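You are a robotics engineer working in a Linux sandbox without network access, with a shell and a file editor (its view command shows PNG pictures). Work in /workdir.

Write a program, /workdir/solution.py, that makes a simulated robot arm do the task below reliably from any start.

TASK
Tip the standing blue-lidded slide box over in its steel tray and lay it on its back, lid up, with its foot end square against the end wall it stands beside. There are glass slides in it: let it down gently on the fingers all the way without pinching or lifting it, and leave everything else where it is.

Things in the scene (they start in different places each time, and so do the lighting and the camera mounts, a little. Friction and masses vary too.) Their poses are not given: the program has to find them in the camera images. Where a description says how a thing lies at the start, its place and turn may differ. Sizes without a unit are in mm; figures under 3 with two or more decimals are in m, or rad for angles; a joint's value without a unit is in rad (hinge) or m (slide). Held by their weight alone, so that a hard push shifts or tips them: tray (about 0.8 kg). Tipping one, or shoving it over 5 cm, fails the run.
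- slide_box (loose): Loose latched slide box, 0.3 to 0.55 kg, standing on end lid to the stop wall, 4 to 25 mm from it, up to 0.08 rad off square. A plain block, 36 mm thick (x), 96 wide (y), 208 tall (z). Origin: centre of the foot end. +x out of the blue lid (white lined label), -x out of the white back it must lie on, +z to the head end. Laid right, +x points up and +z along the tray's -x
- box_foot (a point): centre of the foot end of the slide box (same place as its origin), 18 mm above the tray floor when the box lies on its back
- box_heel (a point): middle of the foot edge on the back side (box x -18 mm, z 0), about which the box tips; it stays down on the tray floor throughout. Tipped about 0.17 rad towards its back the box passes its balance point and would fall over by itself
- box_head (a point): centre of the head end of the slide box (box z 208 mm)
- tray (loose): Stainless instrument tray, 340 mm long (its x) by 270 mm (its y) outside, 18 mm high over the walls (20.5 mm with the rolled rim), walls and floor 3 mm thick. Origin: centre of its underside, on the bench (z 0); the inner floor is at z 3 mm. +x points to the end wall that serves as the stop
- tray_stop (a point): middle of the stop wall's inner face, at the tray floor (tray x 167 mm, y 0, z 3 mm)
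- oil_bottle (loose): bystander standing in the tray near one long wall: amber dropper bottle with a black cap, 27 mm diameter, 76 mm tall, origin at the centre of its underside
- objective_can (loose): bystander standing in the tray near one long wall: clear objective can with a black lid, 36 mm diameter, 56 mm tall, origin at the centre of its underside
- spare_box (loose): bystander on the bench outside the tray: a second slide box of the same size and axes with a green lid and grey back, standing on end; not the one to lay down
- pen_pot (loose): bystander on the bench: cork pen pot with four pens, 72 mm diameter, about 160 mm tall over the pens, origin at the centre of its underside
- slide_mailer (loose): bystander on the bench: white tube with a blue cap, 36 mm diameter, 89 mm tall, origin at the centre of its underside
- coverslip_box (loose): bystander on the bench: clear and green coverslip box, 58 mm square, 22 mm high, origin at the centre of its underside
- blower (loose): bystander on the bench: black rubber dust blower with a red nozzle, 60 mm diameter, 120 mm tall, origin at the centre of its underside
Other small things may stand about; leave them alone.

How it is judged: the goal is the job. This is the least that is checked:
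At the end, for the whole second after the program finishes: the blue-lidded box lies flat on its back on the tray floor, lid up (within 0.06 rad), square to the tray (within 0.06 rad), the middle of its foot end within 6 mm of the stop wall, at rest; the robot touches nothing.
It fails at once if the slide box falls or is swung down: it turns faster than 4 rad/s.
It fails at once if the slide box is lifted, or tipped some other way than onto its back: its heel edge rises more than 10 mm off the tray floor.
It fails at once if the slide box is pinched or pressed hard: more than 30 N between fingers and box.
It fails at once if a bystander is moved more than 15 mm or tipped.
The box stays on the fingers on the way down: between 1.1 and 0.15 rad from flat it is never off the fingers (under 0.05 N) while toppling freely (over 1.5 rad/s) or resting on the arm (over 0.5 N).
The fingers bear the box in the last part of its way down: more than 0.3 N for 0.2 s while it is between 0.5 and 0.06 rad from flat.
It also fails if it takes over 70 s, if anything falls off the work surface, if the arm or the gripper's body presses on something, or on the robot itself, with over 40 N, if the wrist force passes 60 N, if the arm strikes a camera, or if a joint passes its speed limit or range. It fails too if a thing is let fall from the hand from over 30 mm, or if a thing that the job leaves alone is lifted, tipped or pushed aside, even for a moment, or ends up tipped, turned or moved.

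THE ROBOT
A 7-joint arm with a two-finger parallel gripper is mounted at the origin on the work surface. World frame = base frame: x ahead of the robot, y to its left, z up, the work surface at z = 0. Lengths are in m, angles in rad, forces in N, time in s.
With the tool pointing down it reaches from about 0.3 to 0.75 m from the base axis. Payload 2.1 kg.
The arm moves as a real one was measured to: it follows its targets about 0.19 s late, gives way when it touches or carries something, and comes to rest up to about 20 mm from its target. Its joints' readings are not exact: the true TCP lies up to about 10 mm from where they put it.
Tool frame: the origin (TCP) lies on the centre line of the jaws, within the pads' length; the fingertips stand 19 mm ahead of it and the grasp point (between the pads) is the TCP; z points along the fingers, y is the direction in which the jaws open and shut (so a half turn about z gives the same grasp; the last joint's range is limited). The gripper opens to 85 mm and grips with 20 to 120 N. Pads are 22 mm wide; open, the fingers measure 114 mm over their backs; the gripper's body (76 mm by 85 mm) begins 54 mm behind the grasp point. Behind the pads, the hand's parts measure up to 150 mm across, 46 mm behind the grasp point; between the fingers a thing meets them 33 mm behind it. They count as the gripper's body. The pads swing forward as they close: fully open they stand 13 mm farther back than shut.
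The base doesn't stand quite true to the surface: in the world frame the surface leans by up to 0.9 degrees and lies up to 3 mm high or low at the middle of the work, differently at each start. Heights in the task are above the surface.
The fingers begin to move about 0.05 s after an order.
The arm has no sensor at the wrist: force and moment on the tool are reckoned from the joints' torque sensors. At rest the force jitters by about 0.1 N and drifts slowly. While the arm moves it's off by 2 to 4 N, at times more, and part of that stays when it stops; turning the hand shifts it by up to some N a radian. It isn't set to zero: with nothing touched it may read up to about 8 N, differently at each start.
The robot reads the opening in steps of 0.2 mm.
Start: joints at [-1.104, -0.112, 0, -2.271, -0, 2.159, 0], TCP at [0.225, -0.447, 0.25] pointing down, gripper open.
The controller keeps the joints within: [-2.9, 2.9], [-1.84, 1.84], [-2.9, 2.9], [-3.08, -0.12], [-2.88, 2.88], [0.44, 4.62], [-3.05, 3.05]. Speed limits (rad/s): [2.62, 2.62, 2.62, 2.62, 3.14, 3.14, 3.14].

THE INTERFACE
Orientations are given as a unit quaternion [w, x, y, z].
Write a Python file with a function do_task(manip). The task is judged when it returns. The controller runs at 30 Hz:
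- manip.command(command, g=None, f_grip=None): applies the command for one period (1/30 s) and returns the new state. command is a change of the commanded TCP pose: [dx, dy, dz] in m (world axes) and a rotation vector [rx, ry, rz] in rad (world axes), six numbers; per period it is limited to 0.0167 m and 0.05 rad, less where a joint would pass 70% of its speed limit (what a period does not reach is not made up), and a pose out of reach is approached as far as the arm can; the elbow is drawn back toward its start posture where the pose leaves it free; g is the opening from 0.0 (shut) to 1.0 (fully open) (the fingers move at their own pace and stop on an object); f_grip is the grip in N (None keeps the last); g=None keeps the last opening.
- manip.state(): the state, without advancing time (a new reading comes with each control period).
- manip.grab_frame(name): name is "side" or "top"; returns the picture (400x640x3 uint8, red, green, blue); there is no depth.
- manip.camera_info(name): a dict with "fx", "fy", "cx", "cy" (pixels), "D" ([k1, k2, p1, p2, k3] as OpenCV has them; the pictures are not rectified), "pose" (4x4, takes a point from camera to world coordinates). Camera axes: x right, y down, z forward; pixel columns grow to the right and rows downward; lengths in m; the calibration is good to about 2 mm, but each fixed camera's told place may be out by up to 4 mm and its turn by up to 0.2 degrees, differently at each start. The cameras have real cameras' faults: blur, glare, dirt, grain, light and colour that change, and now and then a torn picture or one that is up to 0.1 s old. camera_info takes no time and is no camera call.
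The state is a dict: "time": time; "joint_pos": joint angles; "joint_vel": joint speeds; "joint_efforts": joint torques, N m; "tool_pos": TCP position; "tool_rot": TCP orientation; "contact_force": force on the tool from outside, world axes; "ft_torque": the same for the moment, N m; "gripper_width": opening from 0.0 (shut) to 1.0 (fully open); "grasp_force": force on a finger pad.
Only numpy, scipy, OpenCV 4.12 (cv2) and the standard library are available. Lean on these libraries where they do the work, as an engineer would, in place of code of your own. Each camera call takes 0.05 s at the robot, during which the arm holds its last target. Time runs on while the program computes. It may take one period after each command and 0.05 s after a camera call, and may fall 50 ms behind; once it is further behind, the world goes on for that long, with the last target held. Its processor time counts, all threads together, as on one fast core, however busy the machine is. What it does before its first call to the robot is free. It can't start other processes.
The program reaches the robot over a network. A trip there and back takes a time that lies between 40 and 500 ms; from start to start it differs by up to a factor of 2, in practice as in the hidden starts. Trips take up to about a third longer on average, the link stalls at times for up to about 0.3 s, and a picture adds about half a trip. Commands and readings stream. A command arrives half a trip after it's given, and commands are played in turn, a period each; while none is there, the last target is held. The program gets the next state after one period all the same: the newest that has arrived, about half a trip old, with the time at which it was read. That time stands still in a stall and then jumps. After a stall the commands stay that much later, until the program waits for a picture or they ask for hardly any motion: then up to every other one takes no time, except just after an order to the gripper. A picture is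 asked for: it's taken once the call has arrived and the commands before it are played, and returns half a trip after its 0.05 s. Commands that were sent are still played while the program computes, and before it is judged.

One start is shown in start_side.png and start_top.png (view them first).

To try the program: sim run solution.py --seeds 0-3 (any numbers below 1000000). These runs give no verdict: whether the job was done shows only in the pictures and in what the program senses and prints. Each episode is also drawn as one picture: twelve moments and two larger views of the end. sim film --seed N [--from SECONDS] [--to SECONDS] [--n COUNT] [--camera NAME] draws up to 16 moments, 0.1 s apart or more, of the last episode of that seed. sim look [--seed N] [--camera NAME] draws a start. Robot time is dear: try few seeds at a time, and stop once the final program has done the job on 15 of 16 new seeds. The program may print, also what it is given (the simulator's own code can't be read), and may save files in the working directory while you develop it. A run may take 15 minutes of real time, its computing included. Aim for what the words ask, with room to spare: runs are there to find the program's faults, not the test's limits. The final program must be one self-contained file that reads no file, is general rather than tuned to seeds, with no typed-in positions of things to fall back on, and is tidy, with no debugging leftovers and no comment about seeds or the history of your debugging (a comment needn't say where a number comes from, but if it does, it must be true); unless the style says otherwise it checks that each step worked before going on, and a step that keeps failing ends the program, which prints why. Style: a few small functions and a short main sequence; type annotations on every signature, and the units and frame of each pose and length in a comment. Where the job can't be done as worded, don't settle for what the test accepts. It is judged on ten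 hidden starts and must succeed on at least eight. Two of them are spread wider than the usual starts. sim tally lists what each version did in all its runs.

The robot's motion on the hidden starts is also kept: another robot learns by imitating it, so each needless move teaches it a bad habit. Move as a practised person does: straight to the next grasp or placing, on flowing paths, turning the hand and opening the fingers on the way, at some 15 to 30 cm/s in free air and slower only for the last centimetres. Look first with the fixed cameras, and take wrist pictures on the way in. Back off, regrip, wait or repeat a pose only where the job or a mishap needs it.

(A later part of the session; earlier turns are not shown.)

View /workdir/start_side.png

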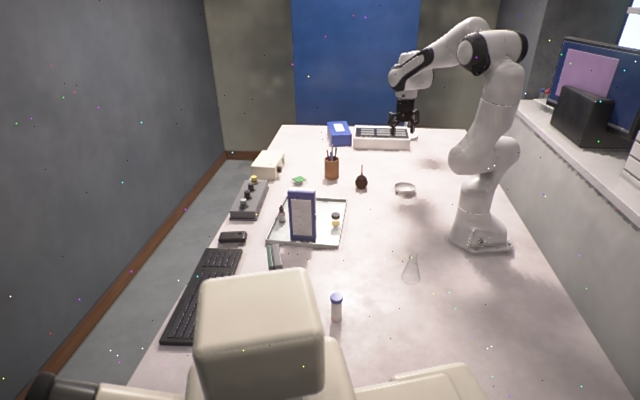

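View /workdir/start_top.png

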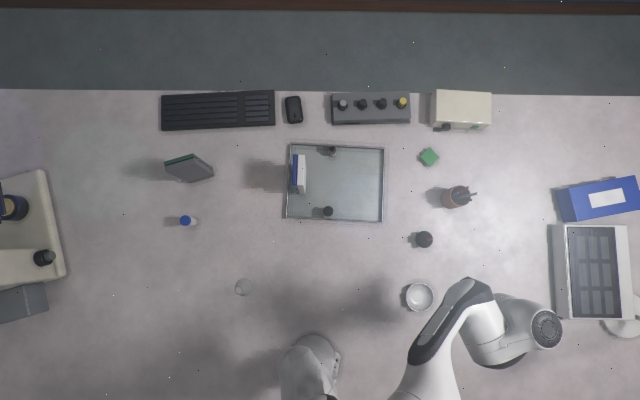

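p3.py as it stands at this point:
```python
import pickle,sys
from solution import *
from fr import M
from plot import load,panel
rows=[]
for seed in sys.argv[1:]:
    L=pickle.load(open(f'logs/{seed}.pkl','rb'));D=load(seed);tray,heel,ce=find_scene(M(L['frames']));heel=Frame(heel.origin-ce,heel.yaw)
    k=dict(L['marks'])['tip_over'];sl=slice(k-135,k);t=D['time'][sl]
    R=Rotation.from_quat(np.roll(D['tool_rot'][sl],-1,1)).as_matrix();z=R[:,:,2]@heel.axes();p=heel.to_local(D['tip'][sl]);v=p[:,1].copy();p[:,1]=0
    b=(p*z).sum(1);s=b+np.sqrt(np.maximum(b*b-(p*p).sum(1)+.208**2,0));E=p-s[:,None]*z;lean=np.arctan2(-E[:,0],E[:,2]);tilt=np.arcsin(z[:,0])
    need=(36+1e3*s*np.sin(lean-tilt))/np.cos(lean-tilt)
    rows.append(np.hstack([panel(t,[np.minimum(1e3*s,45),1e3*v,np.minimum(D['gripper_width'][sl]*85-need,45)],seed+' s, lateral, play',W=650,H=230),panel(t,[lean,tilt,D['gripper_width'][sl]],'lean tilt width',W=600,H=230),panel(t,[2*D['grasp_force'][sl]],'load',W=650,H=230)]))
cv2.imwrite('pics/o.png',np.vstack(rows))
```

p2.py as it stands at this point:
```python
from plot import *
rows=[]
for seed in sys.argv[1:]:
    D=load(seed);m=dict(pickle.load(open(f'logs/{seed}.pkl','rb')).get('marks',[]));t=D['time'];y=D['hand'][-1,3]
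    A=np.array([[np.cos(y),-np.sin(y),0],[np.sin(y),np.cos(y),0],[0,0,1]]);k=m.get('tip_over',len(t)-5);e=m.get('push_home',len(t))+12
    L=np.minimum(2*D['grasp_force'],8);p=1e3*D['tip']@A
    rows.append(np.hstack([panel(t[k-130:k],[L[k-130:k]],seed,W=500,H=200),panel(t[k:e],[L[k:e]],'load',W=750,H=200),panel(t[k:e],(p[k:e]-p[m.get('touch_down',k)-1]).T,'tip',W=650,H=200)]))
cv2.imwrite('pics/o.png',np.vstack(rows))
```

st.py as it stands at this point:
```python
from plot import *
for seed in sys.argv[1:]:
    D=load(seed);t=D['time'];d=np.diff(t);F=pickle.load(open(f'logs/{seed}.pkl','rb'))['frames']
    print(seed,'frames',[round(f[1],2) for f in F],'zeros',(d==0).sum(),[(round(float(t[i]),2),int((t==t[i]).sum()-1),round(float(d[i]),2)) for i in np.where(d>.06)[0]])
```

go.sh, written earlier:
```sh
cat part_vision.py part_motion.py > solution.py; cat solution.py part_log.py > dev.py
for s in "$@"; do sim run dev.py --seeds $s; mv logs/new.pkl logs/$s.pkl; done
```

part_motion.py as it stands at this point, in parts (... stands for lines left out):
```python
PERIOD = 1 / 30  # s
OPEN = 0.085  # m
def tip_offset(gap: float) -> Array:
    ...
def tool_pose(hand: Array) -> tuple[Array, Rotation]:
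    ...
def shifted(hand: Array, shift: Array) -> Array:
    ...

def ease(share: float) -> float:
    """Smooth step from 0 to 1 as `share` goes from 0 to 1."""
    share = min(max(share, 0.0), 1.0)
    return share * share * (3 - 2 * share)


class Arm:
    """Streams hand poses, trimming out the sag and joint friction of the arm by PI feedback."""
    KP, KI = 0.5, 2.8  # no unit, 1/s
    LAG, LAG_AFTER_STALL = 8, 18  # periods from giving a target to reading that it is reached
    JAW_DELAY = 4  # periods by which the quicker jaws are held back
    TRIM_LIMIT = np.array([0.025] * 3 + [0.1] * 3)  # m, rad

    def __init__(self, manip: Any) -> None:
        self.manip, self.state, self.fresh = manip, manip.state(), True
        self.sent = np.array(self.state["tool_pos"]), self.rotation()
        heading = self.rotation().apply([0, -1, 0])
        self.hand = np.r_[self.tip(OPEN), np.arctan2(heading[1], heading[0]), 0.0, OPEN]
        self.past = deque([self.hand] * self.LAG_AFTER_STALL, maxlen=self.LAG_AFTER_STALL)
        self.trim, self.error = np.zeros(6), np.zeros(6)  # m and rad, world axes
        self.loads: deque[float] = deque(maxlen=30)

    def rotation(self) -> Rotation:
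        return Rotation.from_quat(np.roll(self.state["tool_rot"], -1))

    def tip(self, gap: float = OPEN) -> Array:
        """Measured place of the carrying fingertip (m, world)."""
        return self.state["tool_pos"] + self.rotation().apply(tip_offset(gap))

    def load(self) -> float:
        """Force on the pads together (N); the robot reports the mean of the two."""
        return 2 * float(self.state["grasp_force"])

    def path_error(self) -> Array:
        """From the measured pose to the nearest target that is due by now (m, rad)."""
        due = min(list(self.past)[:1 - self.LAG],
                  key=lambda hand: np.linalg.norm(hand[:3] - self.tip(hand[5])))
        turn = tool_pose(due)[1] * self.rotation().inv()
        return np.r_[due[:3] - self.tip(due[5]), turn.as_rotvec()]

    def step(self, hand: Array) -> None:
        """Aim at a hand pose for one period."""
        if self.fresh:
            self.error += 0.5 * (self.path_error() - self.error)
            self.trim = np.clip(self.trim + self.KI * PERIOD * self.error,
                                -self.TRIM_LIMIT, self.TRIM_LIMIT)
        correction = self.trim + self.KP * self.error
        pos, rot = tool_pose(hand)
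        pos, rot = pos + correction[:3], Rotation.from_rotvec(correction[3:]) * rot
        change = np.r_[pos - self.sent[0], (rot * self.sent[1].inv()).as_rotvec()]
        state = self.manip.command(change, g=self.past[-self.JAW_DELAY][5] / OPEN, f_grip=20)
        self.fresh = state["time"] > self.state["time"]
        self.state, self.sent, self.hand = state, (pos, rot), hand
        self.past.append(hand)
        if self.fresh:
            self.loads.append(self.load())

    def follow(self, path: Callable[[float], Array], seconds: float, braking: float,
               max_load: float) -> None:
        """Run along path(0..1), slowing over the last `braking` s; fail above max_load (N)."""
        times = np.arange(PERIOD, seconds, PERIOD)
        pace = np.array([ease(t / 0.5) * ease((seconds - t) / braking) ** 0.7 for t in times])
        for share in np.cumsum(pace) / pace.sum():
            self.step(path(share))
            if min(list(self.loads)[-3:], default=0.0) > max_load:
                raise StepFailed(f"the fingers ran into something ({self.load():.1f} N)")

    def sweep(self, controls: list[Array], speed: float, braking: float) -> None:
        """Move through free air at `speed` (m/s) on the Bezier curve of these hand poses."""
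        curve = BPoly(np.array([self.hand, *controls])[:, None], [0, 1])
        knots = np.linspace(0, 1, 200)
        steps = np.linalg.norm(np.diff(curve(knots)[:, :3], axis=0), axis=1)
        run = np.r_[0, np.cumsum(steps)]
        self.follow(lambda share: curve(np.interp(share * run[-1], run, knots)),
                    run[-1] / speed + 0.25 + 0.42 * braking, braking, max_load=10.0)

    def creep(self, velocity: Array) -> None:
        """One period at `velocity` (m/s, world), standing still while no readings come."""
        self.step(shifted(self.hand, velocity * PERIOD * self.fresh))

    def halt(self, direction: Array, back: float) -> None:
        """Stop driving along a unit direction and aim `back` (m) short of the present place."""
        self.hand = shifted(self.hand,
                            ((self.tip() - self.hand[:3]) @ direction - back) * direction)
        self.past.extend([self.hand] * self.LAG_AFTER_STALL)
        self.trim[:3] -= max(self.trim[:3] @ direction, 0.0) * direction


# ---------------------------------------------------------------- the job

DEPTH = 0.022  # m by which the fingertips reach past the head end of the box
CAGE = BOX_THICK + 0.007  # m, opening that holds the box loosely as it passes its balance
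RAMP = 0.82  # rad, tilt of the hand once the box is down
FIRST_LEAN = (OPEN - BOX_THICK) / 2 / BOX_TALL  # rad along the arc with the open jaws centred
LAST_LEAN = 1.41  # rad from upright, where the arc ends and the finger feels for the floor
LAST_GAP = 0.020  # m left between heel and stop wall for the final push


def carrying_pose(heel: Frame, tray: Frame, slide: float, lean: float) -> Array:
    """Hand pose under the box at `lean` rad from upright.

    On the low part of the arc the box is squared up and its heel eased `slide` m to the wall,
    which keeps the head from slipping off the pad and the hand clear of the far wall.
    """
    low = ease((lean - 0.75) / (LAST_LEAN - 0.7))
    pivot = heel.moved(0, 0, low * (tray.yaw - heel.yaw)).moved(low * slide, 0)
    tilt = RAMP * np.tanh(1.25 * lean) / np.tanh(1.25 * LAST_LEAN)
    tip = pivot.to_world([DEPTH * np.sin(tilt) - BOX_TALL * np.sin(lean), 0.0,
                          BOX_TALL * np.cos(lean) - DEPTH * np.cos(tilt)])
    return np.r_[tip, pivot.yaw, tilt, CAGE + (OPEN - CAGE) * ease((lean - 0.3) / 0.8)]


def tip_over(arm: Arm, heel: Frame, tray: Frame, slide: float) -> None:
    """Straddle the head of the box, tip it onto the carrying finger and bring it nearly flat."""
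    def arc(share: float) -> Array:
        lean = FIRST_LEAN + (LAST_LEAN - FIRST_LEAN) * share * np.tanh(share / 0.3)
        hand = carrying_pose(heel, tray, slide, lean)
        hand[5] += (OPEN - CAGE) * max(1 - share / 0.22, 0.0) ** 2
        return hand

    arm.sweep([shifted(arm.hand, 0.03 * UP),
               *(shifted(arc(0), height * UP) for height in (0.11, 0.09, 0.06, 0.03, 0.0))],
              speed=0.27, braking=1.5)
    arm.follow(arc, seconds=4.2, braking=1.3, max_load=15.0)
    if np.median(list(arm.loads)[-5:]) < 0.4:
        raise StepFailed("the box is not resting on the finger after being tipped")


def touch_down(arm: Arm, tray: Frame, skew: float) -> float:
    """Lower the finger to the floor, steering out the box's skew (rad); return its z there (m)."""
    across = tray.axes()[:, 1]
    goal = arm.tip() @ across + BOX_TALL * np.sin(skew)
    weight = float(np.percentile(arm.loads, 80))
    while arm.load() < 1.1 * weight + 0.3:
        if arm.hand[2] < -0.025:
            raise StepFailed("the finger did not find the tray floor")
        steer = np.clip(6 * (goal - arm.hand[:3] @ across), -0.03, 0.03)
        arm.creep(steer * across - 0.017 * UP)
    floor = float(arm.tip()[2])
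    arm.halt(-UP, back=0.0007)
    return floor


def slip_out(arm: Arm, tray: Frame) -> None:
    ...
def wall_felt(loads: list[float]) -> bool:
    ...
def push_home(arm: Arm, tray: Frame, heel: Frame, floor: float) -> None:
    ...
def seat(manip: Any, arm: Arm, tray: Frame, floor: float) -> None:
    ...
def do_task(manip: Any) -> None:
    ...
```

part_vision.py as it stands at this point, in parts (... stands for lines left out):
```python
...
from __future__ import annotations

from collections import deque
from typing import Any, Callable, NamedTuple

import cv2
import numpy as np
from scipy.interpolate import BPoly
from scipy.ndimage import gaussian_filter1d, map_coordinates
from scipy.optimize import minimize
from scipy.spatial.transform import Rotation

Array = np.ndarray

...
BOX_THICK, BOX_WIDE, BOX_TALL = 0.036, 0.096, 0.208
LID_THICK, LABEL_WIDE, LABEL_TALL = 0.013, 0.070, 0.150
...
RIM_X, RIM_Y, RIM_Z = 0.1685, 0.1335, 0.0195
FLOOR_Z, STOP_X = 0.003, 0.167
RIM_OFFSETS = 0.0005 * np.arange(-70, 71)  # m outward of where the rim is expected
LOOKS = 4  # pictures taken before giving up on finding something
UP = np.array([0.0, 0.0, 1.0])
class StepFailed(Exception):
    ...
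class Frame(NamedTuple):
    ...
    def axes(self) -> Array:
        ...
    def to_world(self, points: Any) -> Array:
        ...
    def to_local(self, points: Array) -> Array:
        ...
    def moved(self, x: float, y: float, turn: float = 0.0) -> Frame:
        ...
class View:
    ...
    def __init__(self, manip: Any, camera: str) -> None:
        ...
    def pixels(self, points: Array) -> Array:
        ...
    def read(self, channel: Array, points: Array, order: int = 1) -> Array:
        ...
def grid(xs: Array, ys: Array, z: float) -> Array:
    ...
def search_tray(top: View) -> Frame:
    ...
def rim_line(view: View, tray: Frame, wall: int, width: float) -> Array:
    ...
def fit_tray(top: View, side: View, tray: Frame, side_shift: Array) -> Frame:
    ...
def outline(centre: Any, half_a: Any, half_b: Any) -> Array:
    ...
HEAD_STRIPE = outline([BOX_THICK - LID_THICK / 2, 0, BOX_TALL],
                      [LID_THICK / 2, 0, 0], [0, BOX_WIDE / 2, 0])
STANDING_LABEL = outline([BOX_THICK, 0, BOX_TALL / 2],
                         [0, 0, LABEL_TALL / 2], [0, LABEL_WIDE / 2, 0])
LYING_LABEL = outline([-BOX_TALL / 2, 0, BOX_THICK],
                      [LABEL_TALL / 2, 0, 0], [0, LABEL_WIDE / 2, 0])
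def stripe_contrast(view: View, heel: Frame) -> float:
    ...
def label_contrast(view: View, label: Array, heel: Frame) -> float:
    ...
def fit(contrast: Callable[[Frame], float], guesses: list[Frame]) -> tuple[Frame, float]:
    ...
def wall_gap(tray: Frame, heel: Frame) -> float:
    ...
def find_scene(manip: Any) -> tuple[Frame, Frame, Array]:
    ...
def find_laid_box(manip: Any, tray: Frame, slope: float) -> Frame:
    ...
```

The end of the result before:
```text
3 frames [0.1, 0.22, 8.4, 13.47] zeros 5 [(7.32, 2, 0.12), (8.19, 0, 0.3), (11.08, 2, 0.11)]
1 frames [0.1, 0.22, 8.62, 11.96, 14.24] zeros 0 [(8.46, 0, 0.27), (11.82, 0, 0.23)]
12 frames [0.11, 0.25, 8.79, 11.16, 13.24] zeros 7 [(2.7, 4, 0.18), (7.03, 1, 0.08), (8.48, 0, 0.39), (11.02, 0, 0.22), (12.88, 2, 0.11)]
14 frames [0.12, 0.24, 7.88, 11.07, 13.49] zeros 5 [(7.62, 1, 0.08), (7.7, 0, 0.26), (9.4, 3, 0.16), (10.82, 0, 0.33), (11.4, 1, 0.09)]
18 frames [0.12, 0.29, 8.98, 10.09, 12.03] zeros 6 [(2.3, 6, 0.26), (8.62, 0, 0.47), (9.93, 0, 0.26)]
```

```bash
cd /workdir; python3 - <<'E'
s=open('part_motion.py').read()
s=s[:s.index('class Arm')]+'''class Arm:
    """Streams hand poses, trimming out the arm's sag and joint friction by PID feedback."""
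    KP, KI, KD = 0.5, 2.6, 0.07  # no unit, 1/s, s
    LOOP_DELAY = 4  # periods from giving a target to reading the first response
    LAGS = np.linspace(7, 10, 31)  # periods from giving a target to reading that it is reached
    JAW_DELAY = 4  # periods by which the quicker jaws are held back
    TRIM_LIMIT = np.array([0.025] * 3 + [0.1] * 3)  # m, rad
    MEMORY = 30  # periods

    def __init__(self, manip: Any) -> None:
        self.manip, self.state = manip, manip.state()
        self.fresh = True  # whether the last period brought a new reading
        self.backlog = 0.0  # periods by which stalls of the link have delayed the commands
        self.sent, self.sent_gap = (np.array(self.state["tool_pos"]), self.rotation()), OPEN
        heading = self.rotation().apply([0, -1, 0])
        self.hand = np.r_[self.tip(), np.arctan2(heading[1], heading[0]), 0.0, OPEN]
        self.past = deque([self.hand] * self.MEMORY, maxlen=self.MEMORY)
        self.trim, self.error = np.zeros(6), np.zeros(6)  # m and rad, world axes
        self.loads, self.tips = [self.load()], [self.tip()]  # one entry per reading

    def rotation(self) -> Rotation:
        return Rotation.from_quat(np.roll(self.state["tool_rot"], -1))

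    def tip(self, gap: float = OPEN) -> Array:
        """Measured place of the carrying fingertip (m, world) for a jaw opening (m)."""
        return self.state["tool_pos"] + self.rotation().apply(tip_offset(gap))

    def load(self) -> float:
        """Force on the loaded pad (N); the robot's reading is shared between the two."""
        return 2 * float(self.state["grasp_force"])

    def send(self, change: Array, gap: float) -> None:
        """Command a change of TCP pose (m, rad, world axes) and a jaw opening (m)."""
        if gap == self.sent_gap:
            state = self.manip.command(change)
        else:
            state = self.manip.command(change, g=min(gap / OPEN, 1.0), f_grip=20)
        self.fresh = state["time"] > self.state["time"]
        self.backlog = max(self.backlog + (not self.fresh) - 0.5 * (not change.any()), 0.0)
        self.state, self.sent_gap = state, gap
        if self.fresh:
            self.loads.append(self.load())
            self.tips.append(self.tip())

    def hold(self) -> None:
        """Keep the target for one period, which lets delayed commands catch up."""
        self.send(np.zeros(6), self.sent_gap)

    def resume(self) -> None:
        """Pick up again after a picture, during which the last target was held."""
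        before = self.state["time"]
        self.backlog = 0.0
        self.hold()
        self.past.extend([self.hand] * round((self.state["time"] - before) / PERIOD))
        self.error = self.path_error()

    def path_error(self) -> Array:
        """From the measured pose to the nearest target that is about due (m, rad, world axes)."""
        history = make_interp_spline(np.arange(self.MEMORY) + 1, np.array(self.past)[::-1], k=1)
        hands = history(np.minimum(self.LAGS + self.backlog, self.MEMORY))
        misses = hands[:, :3] - self.tip(hands[:, 5].mean())
        due = np.linalg.norm(misses, axis=1).argmin()
        return np.r_[misses[due], (tool_pose(hands[due])[1] * self.rotation().inv()).as_rotvec()]

    def step(self, hand: Array) -> None:
        """Aim at a hand pose for one period."""
        gain = self.LOOP_DELAY / (self.LOOP_DELAY + self.backlog)
        rise = 0.6 * (self.path_error() - self.error) * self.fresh
        self.error += rise
        self.trim = np.clip(self.trim + gain * self.KI * PERIOD * self.error * self.fresh,
                            -self.TRIM_LIMIT, self.TRIM_LIMIT)
        correction = self.trim + gain * (self.KP * self.error + self.KD * rise / PERIOD)
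        pos, rot = tool_pose(hand)
        pos, rot = pos + correction[:3], Rotation.from_rotvec(correction[3:]) * rot
        self.send(np.r_[pos - self.sent[0], (rot * self.sent[1].inv()).as_rotvec()],
                  gap=self.past[-self.JAW_DELAY][5])
        self.sent, self.hand = (pos, rot), hand
        self.past.append(hand)

    def follow(self, path: Callable[[float], Array], seconds: float, braking: float) -> None:
        """Run along the hand poses path(0..1), slowing down over the last `braking` s."""
        times = np.arange(PERIOD, seconds, PERIOD)
        pace = np.array([ease(t / 0.5) * ease((seconds - t) / braking) ** 0.7 for t in times])
        for share in np.cumsum(pace) / pace.sum():
            self.step(path(share))
            if min(self.loads[-3:]) > 14.0:
                raise StepFailed(f"the fingers ran into something ({self.load():.0f} N)")

    def sweep(self, controls: list[Array], speed: float, braking: float) -> None:
        """Move through free air at `speed` (m/s) on the Bezier curve of these hand poses."""
        curve = BPoly(np.array([self.hand, *controls])[:, None], [0, 1])
        knots = np.linspace(0, 1, 200)
        run = np.r_[0, np.cumsum(np.linalg.norm(np.diff(curve(knots)[:, :3], axis=0), axis=1))]
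        self.follow(lambda share: curve(np.interp(share * run[-1], run, knots)),
                    run[-1] / speed + 0.25 + 0.42 * braking, braking)
        while self.backlog:
            self.hold()

    def creep(self, velocity: Array) -> None:
        """One period at `velocity` (m/s, world), or at rest while the link is behind."""
        if self.backlog:
            self.hold()
        else:
            self.step(shifted(self.hand, velocity * PERIOD))

    def halt(self, direction: Array, back: float) -> None:
        """Stop driving along a unit direction and aim `back` (m) short of the present place."""
        hand = shifted(self.hand, ((self.tip() - self.hand[:3]) @ direction - back) * direction)
        self.past.extend([hand] * self.MEMORY)
        self.trim[:3] -= max(self.trim[:3] @ direction, 0.0) * direction
        self.error = self.path_error()
        self.step(hand)


'''+s[s.index('# ---------------------------------------------------------------- the job'):s.index('def touch_down')]+'''def look_at_box(arm: Arm, tray: Frame, slope: float = 0.0) -> Frame:
    """Heel frame of the laid box, seen while the arm is at a turning point of its path."""
    heel = find_laid_box(arm.manip, tray, slope)
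    arm.resume()
    return heel


def floor_felt(arm: Arm) -> bool:
    """Whether the load has stepped up and the descent has stopped, or the load is plainly high."""
    stepped = min(arm.loads[-3:]) > np.median(arm.loads[-12:-5]) + 0.7
    stopped = arm.tips[-3][2] - arm.tips[-1][2] < 0.0004
    return (stepped and stopped) or min(arm.loads[-2:]) > 8.0


def touch_down(arm: Arm, tray: Frame, heel: Frame) -> float:
    """Lower the finger to the floor, steering the box square; return the tip's z there (m)."""
    ahead, across, _ = tray.axes().T
    goal = arm.tip() @ across + BOX_TALL * np.sin(heel.yaw - tray.yaw)
    give = 0.003 if wall_gap(tray, heel) < 0.007 else 0.0  # m/s; the box lengthens as it sinks
    while not floor_felt(arm):
        if arm.hand[2] < -0.03:
            raise StepFailed("the finger did not find the tray floor")
        steer = np.clip(6 * (goal - arm.hand[:3] @ across), -0.03, 0.03)
        arm.creep(steer * across - give * ahead - 0.017 * UP)
    floor = float(arm.tip()[2])
    arm.halt(-UP, back=0.0007)
    return floor


def slip_out(arm: Arm, tray: Frame) -> None:
    """Skim back over the floor, so that the head slides down the sloping pad and off its tip."""
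    back, start = -tray.axes()[:, 0], arm.hand[:3]
    weight = float(np.percentile(arm.loads[-40:], 30))
    while max(arm.loads[-2:]) > 0.1:
        if (arm.hand[:3] - start) @ back > 0.06:
            raise StepFailed("the box did not come off the finger")
        # Any load above the box's is the floor: ease off it, or the finger drags the tray.
        arm.trim[2] += 0.008 * PERIOD * np.clip(arm.load() - weight, 0.0, 1.5) * arm.fresh
        arm.creep(0.02 * back)
    arm.halt(back, back=0.002)


def wall_felt(arm: Arm) -> bool:
    """Whether the pushing load has made the wall's sudden step; sliding friction only drifts."""
    sliding, now = arm.loads[-6:-3], min(arm.loads[-2:])
    return now > 6.0 or (min(sliding) > 0.2 and now > max(1.2 * np.median(sliding) + 0.35, 1.3))


def push_home(arm: Arm, tray: Frame, heel: Frame, floor: float) -> None:
    """Push the lying box square to the stop wall; `floor` is the tip's z on the floor (m)."""
    ahead, across, _ = tray.axes().T
    start, gap = arm.hand[:3], wall_gap(tray, heel)
    goal = start @ across + 0.7 * BOX_TALL * np.sin(heel.yaw - tray.yaw)
    contact, pushed = None, 0.0  # where the tip met the box (m, world), and its travel since (m)
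    while contact is None or pushed < gap + (-0.005 if wall_felt(arm) else 0.005):
        if (arm.hand[:3] - start) @ ahead > gap + 0.04 or min(arm.loads[-3:]) > 12.0:
            raise StepFailed("the finger could not push the box to the stop wall")
        speed = 0.022 if pushed < gap - 0.013 else 0.014
        steer = np.clip(4 * (goal - arm.hand[:3] @ across), -speed, speed) * (pushed > 0)
        arm.creep(speed * ahead + steer * across + 3 * (floor + 0.005 - arm.hand[2]) * UP)
        if contact is not None:
            pushed = (arm.tip() - contact) @ ahead
        elif arm.load() > 0.2:
            contact = arm.tip()
    arm.halt(ahead, back=0.003)


def seat(arm: Arm, tray: Frame, floor: float) -> None:
    """Push the box home, lift the hand clear and check; come back if it is not seated."""
    back = -tray.axes()[:, 0]
    heel = look_at_box(arm, tray)
    for tries_left in (2, 1, 0):
        push_home(arm, tray, heel, floor)
        at_box = arm.hand
        behind = shifted(at_box, 0.025 * back + 0.005 * UP)
        arm.sweep([behind, shifted(at_box, 0.05 * back + 0.06 * UP)], speed=0.18, braking=0.5)
        heel = look_at_box(arm, tray)
        if wall_gap(tray, heel) < 0.006 and abs(heel.yaw - tray.yaw) < 0.05:
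            return
        if tries_left:
            arm.sweep([behind, shifted(at_box, 0.005 * back)], speed=0.15, braking=0.8)
    raise StepFailed("the box does not end up square against the stop wall")


def do_task(manip: Any) -> None:
    try:
        tray, heel, camera_error = find_scene(manip)
        arm = Arm(manip)
        tip_over(arm, Frame(heel.origin - camera_error, heel.yaw), tray,
                 slide=wall_gap(tray, heel) - LAST_GAP)
        floor = touch_down(arm, tray, look_at_box(arm, tray, slope=np.pi / 2 - LAST_LEAN))
        slip_out(arm, tray)
        seat(arm, tray, floor)
    except StepFailed as why:
        print(f"Stopped: {why}.")
'''
s=s.replace("DEPTH = 0.022","DEPTH = 0.025").replace("LAST_GAP = 0.020","LAST_GAP = 0.026").replace("seconds=4.2, braking=1.3, max_load=15.0","seconds=4.5, braking=1.3").replace("list(arm.loads)[-5:]","arm.loads[-5:]").replace("LAST_LEAN = 1.41","LAST_LEAN = 1.40")
open('part_motion.py','w').write(s)
E
sed -i 's/import BPoly/import BPoly, make_interp_spline/' part_vision.py
bash go.sh 1 12 14 18; python3 p3.py 1 12 14 18; cp pics/o.png pics/o2.png;python3 p2.py 1 12 14 18; sim tally | tail -2; python3 st.py 1 12 14 18
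```

View /workdir/pics/o.png

View /workdir/pics/o2.png

```text
seed 1: ran (15.76 s, 0.35 s of it while the program computed)
  peaks (forces smoothed over 0.04 s; joint_speed as a share of its limit): {'wrist_N': 2.7, 'joint_speed': 0.21}
    scene [0.629 0.087] yaw 1.99 gap 21.5 skew -0.021 [-0.4  1.2]
      tip_over t 8.72 [-46.1   6.5  22.9] load 1.75
      seen gap 15.9 skew 0.023
      touch_down t 10.33 [-48.4  11.2   6.2] load 4.39
      slip_out t 12.00 [-74.6  11.    8.4] load 0.00
      seen gap 15.3 skew -0.008
      push_home t 13.30 [-58.8  10.8   8.2] load 1.77
      seen gap 2.1 skew -0.023
seed 12: ran (15.46 s, 0.38 s of it while the program computed)
  peaks (forces smoothed over 0.04 s; joint_speed as a share of its limit): {'wrist_N': 4.32, 'joint_speed': 0.3}
    scene [0.45  0.139] yaw 1.44 gap 17.5 skew -0.060 [-1.1 -0.4]
      tip_over t 9.02 [-45.6   1.8  16. ] load 2.25
      seen gap 14.4 skew -0.020
      touch_down t 10.75 [-45.4  -1.8   7.6] load 5.66
      slip_out t 11.57 [-58.   -7.    8.4] load 0.00
      seen gap 8.4 skew 0.018
      push_home t 12.83 [-47.4  -0.5  11.5] load 1.65
      seen gap 0.5 skew -0.021
seed 14: ran (15.72 s, 0.36 s of it while the program computed)
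  peaks (forces smoothed over 0.04 s; joint_speed as a share of its limit): {'wrist_N': 2.47, 'joint_speed': 0.23}
    scene [ 0.489 -0.099] yaw 1.92 gap 9.2 skew 0.033 [-2.   0.8]
      tip_over t 7.97 [-45.8  -2.5  24.1] load 1.43
      seen gap 20.3 skew 0.025
      touch_down t 9.40 [-49.7   1.2   8. ] load 5.50
      slip_out t 11.40 [-75.8   2.5   8.9] load 0.00
      seen gap 20.4 skew -0.003
      push_home t 13.23 [-52.3   3.6  12.2] load 1.57
      seen gap 0.1 skew -0.016
seed 18: ran (16.07 s, 0.37 s of it while the program computed)
  peaks (forces smoothed over 0.04 s; joint_speed as a share of its limit): {'wrist_N': 2.84, 'joint_speed': 0.28}
    scene [0.581 0.085] yaw 1.38 gap 7.7 skew 0.019 [-0.6 -0.7]
      tip_over t 9.29 [-46.5   3.8  16. ] load 1.28
      seen gap 17.0 skew -0.016
      touch_down t 10.78 [-44.8  -1.9  11. ] load 3.31
      slip_out t 11.78 [-60.5  -4.8  11.4] load 0.00
      seen gap 10.0 skew 0.023
      push_home t 13.07 [-48.3  -1.5  14.3] load 1.97
      seen gap -0.0 skew -0.003
version 7, dev.py: 4 runs, on seeds 1,12,14,18; peak wrist force 4 N, highest fall 0 mm, largest shift of a thing to be left alone 1 mm
The program as it stands hasn't run.
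1 frames [0.1, 0.22, 8.88, 12.14, 14.32] zeros 0 [(8.72, 0, 0.27), (12.0, 0, 0.26)]
12 frames [0.11, 0.25, 9.32, 11.73, 14.0] zeros 6 [(2.7, 4, 0.18), (4.28, 0, 0.3), (7.03, 1, 0.08), (9.02, 0, 0.44), (11.57, 0, 0.29), (12.88, 1, 0.1)]
14 frames [0.12, 0.24, 8.15, 11.68, 14.28] zeros 3 [(7.62, 1, 0.08), (7.97, 0, 0.3), (9.4, 1, 0.23), (11.4, 1, 0.4)]
18 frames [0.12, 0.29, 9.68, 11.94, 14.6] zeros 12 [(2.3, 6, 0.26), (4.42, 0, 0.43), (8.98, 1, 0.07), (9.29, 0, 0.52), (11.78, 0, 0.28), (13.36, 2, 0.11), (13.7, 3, 0.14)]
```

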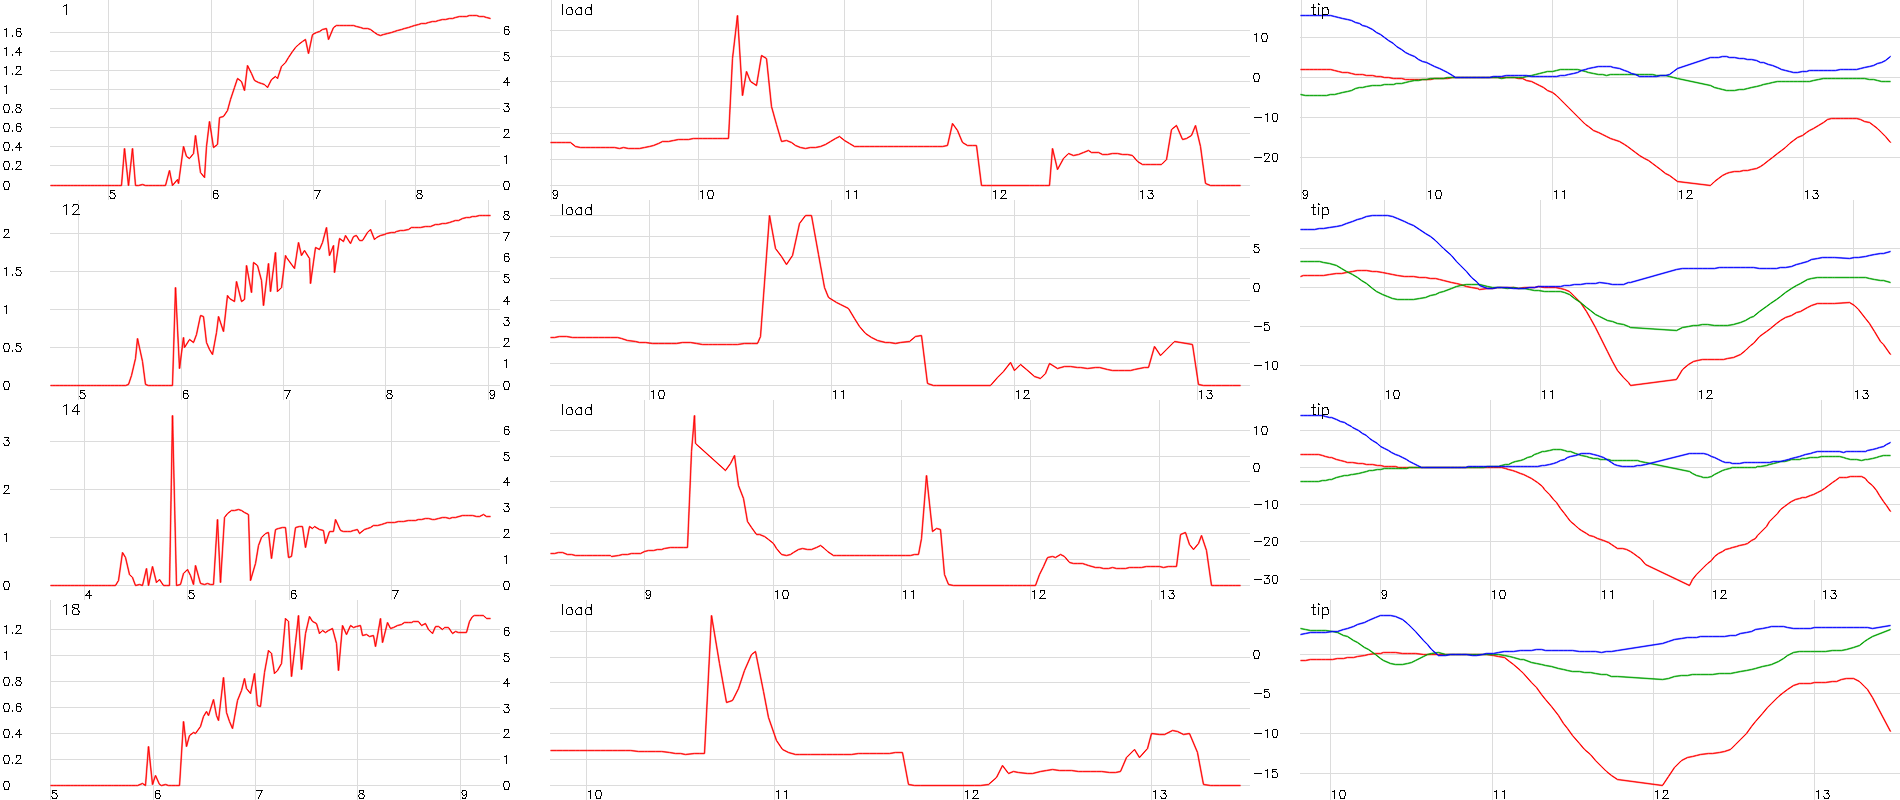

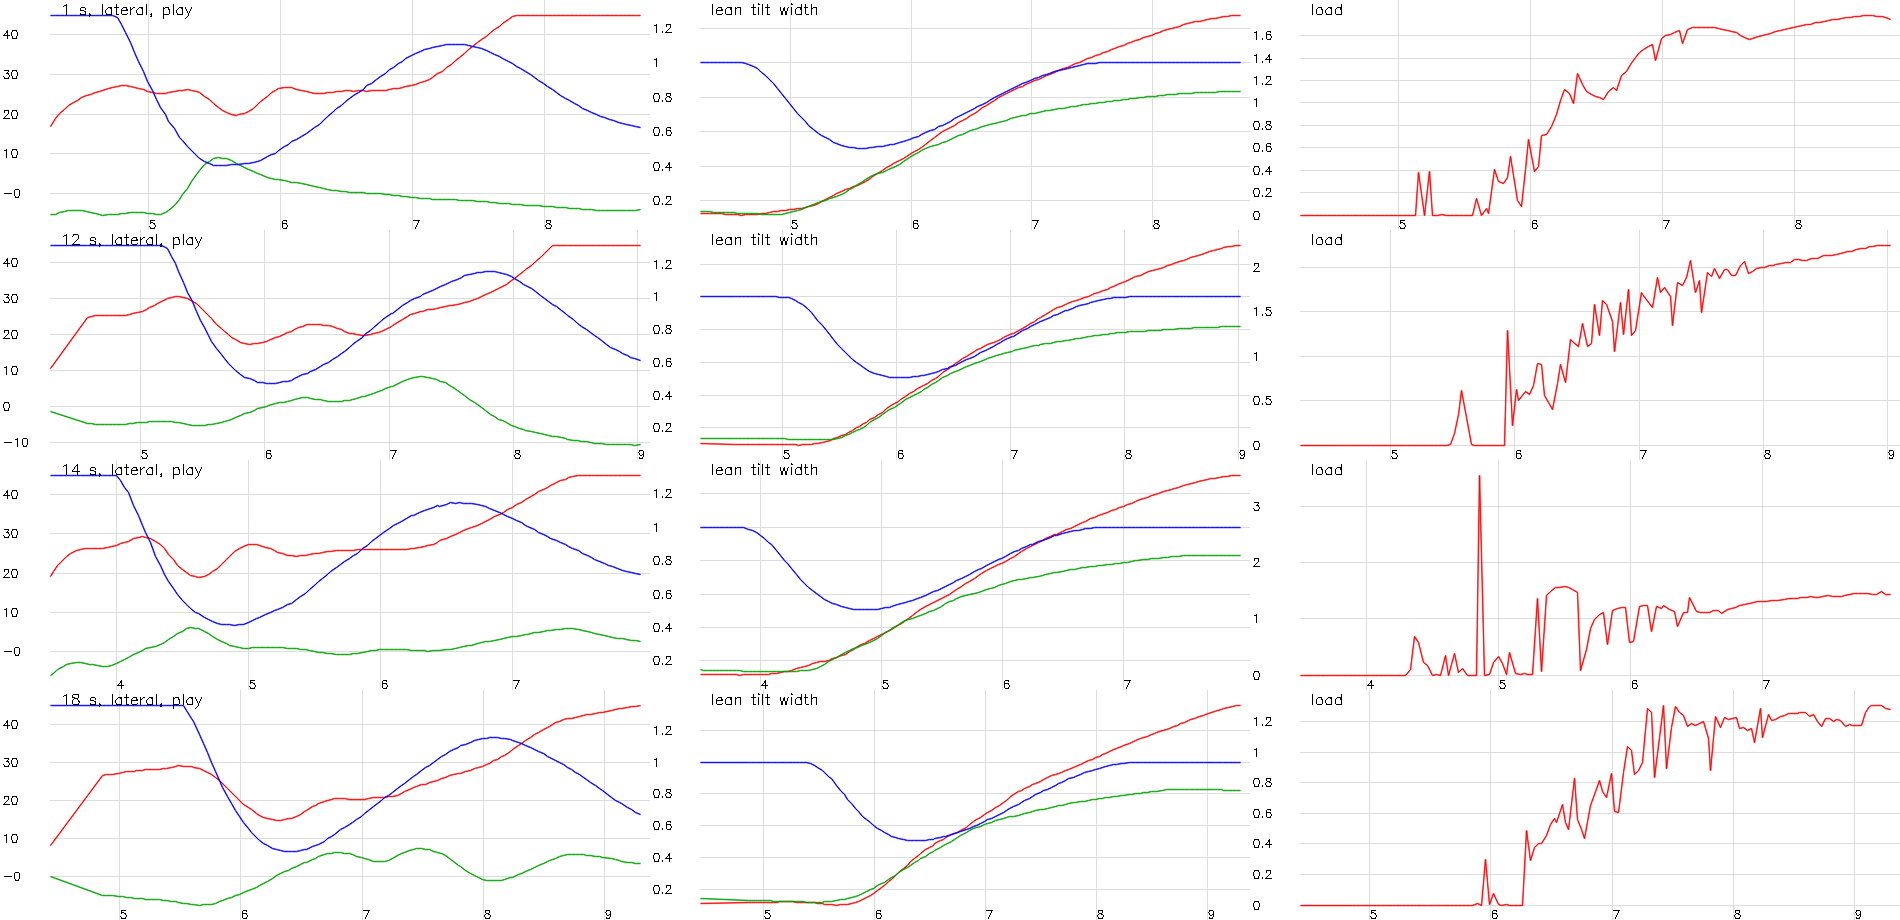

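```bash
cd /workdir; python3 - <<'E'
s=open('part_motion.py').read()
s=s.replace("gap=self.past[-self.JAW_DELAY][5])","gap=round(float(self.past[-self.JAW_DELAY][5]), 5))")
s=s.replace("slope=np.pi / 2 - LAST_LEAN","slope=0.14")
open('part_motion.py','w').write(s)
E
S="18 100 101 102 103"; bash go.sh $S; python3 p3.py $S; cp pics/o.png pics/o2.png;python3 p2.py $S; sim tally | tail -2; python3 st.py $S
```

View /workdir/pics/o.png

View /workdir/pics/o2.png

```text
seed 18: ran (15.92 s, 0.38 s of it while the program computed)
  peaks (forces smoothed over 0.04 s; joint_speed as a share of its limit): {'wrist_N': 2.72, 'joint_speed': 0.28}
    scene [0.581 0.085] yaw 1.38 gap 7.7 skew 0.019 [-0.6 -0.7]
      tip_over t 9.29 [-46.5   3.8  16. ] load 1.28
      seen gap 15.5 skew -0.011
      touch_down t 10.81 [-44.7  -0.8  10.9] load 3.49
      slip_out t 11.80 [-60.6  -4.   11.4] load 0.00
      seen gap 10.2 skew 0.021
      push_home t 13.08 [-48.6  -0.4  14.1] load 1.92
      seen gap 0.3 skew -0.009
seed 100: ran (15.92 s, 0.38 s of it while the program computed)
  peaks (forces smoothed over 0.04 s; joint_speed as a share of its limit): {'wrist_N': 3.13, 'joint_speed': 0.27}
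    scene [0.565 0.098] yaw 1.35 gap 4.9 skew 0.060 [-1.1 -2.5]
      tip_over t 9.03 [-43.    0.   19.4] load 1.82
      seen gap 18.5 skew 0.020
      touch_down t 10.58 [-42.5   1.3   7.6] load 3.88
      slip_out t 11.68 [-60.1  -1.    8.5] load 0.00
      seen gap 16.0 skew 0.016
      push_home t 13.23 [-40.2   5.9  12.5] load 2.87
      seen gap 0.6 skew -0.025
seed 101: ran (16.43 s, 0.37 s of it while the program computed)
  peaks (forces smoothed over 0.04 s; joint_speed as a share of its limit): {'wrist_N': 3.86, 'joint_speed': 0.24}
    scene [ 0.478 -0.025] yaw 1.73 gap 17.3 skew -0.016 [-0.9 -0.4]
      tip_over t 8.46 [-44.4  14.9  24. ] load 2.22
      seen gap 17.8 skew 0.008
      touch_down t 10.66 [-47.5  13.6   5.1] load 4.26
      slip_out t 12.03 [-72.   17.4   9.1] load 0.00
      seen gap 18.9 skew -0.013
      push_home t 13.93 [-48.   12.1   7. ] load 2.28
      seen gap 0.3 skew -0.013
seed 102: ran (15.34 s, 0.38 s of it while the program computed)
  peaks (forces smoothed over 0.04 s; joint_speed as a share of its limit): {'wrist_N': 3.59, 'joint_speed': 0.23}
    scene [ 0.43  -0.089] yaw 1.53 gap 13.3 skew 0.029 [0.4 2.3]
      tip_over t 7.94 [-45.5  -6.9  32.2] load 1.46
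      seen gap 15.1 skew 0.025
      touch_down t 9.82 [-47.8  -5.3   4.6] load 3.72
      slip_out t 10.92 [-67.1  -3.5   7.1] load 0.00
      seen gap 14.8 skew -0.009
      push_home t 12.69 [-50.8  -5.3   9.2] load 2.06
      seen gap -1.8 skew 0.006
seed 103: ran (15.57 s, 0.38 s of it while the program computed)
  peaks (forces smoothed over 0.04 s; joint_speed as a share of its limit): {'wrist_N': 2.49, 'joint_speed': 0.19}
    scene [ 0.498 -0.114] yaw 1.92 gap 8.7 skew 0.031 [0.3 0.1]
      tip_over t 8.34 [-42.1   2.6  32.4] load 1.89
      seen gap 9.7 skew 0.013
      touch_down t 10.24 [-47.2   2.7   4.9] load 4.20
      slip_out t 11.78 [-71.    2.6   6.7] load 0.00
      seen gap 10.1 skew 0.001
      push_home t 13.08 [-58.3   3.    7.8] load 1.83
      seen gap 1.9 skew -0.015
version 8, dev.py: 5 runs, on seeds 18,100-103; peak wrist force 4 N, highest fall 0 mm, largest shift of a thing to be left alone 3 mm
The program as it stands hasn't run.
18 frames [0.12, 0.29, 9.68, 12.0, 14.44] zeros 11 [(2.3, 6, 0.26), (4.42, 0, 0.43), (8.98, 1, 0.07), (9.29, 0, 0.52), (11.8, 0, 0.32), (13.36, 1, 0.1), (13.7, 3, 0.16)]
100 frames [0.12, 0.26, 9.26, 11.84, 14.47] zeros 3 [(2.16, 2, 0.12), (4.42, 0, 0.17), (9.03, 0, 0.36), (11.68, 0, 0.28)]
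101 frames [0.12, 0.25, 8.72, 12.42, 14.97] zeros 7 [(0.61, 1, 0.08), (3.43, 3, 0.15), (3.73, 0, 0.24), (3.97, 2, 0.15), (8.46, 0, 0.38), (8.84, 1, 0.54), (12.03, 0, 0.51)]
102 frames [0.1, 0.22, 8.28, 11.03, 13.9] zeros 10 [(4.11, 3, 0.12), (6.48, 6, 0.26), (7.94, 0, 0.48), (10.92, 0, 0.25), (11.73, 1, 0.4)]
103 frames [0.1, 0.23, 8.69, 11.93, 14.13] zeros 16 [(0.76, 6, 0.24), (3.48, 0, 0.43), (4.17, 2, 0.11), (5.61, 6, 0.24), (6.05, 1, 0.07), (8.34, 0, 0.48), (9.01, 1, 0.14), (11.78, 0, 0.26)]
```

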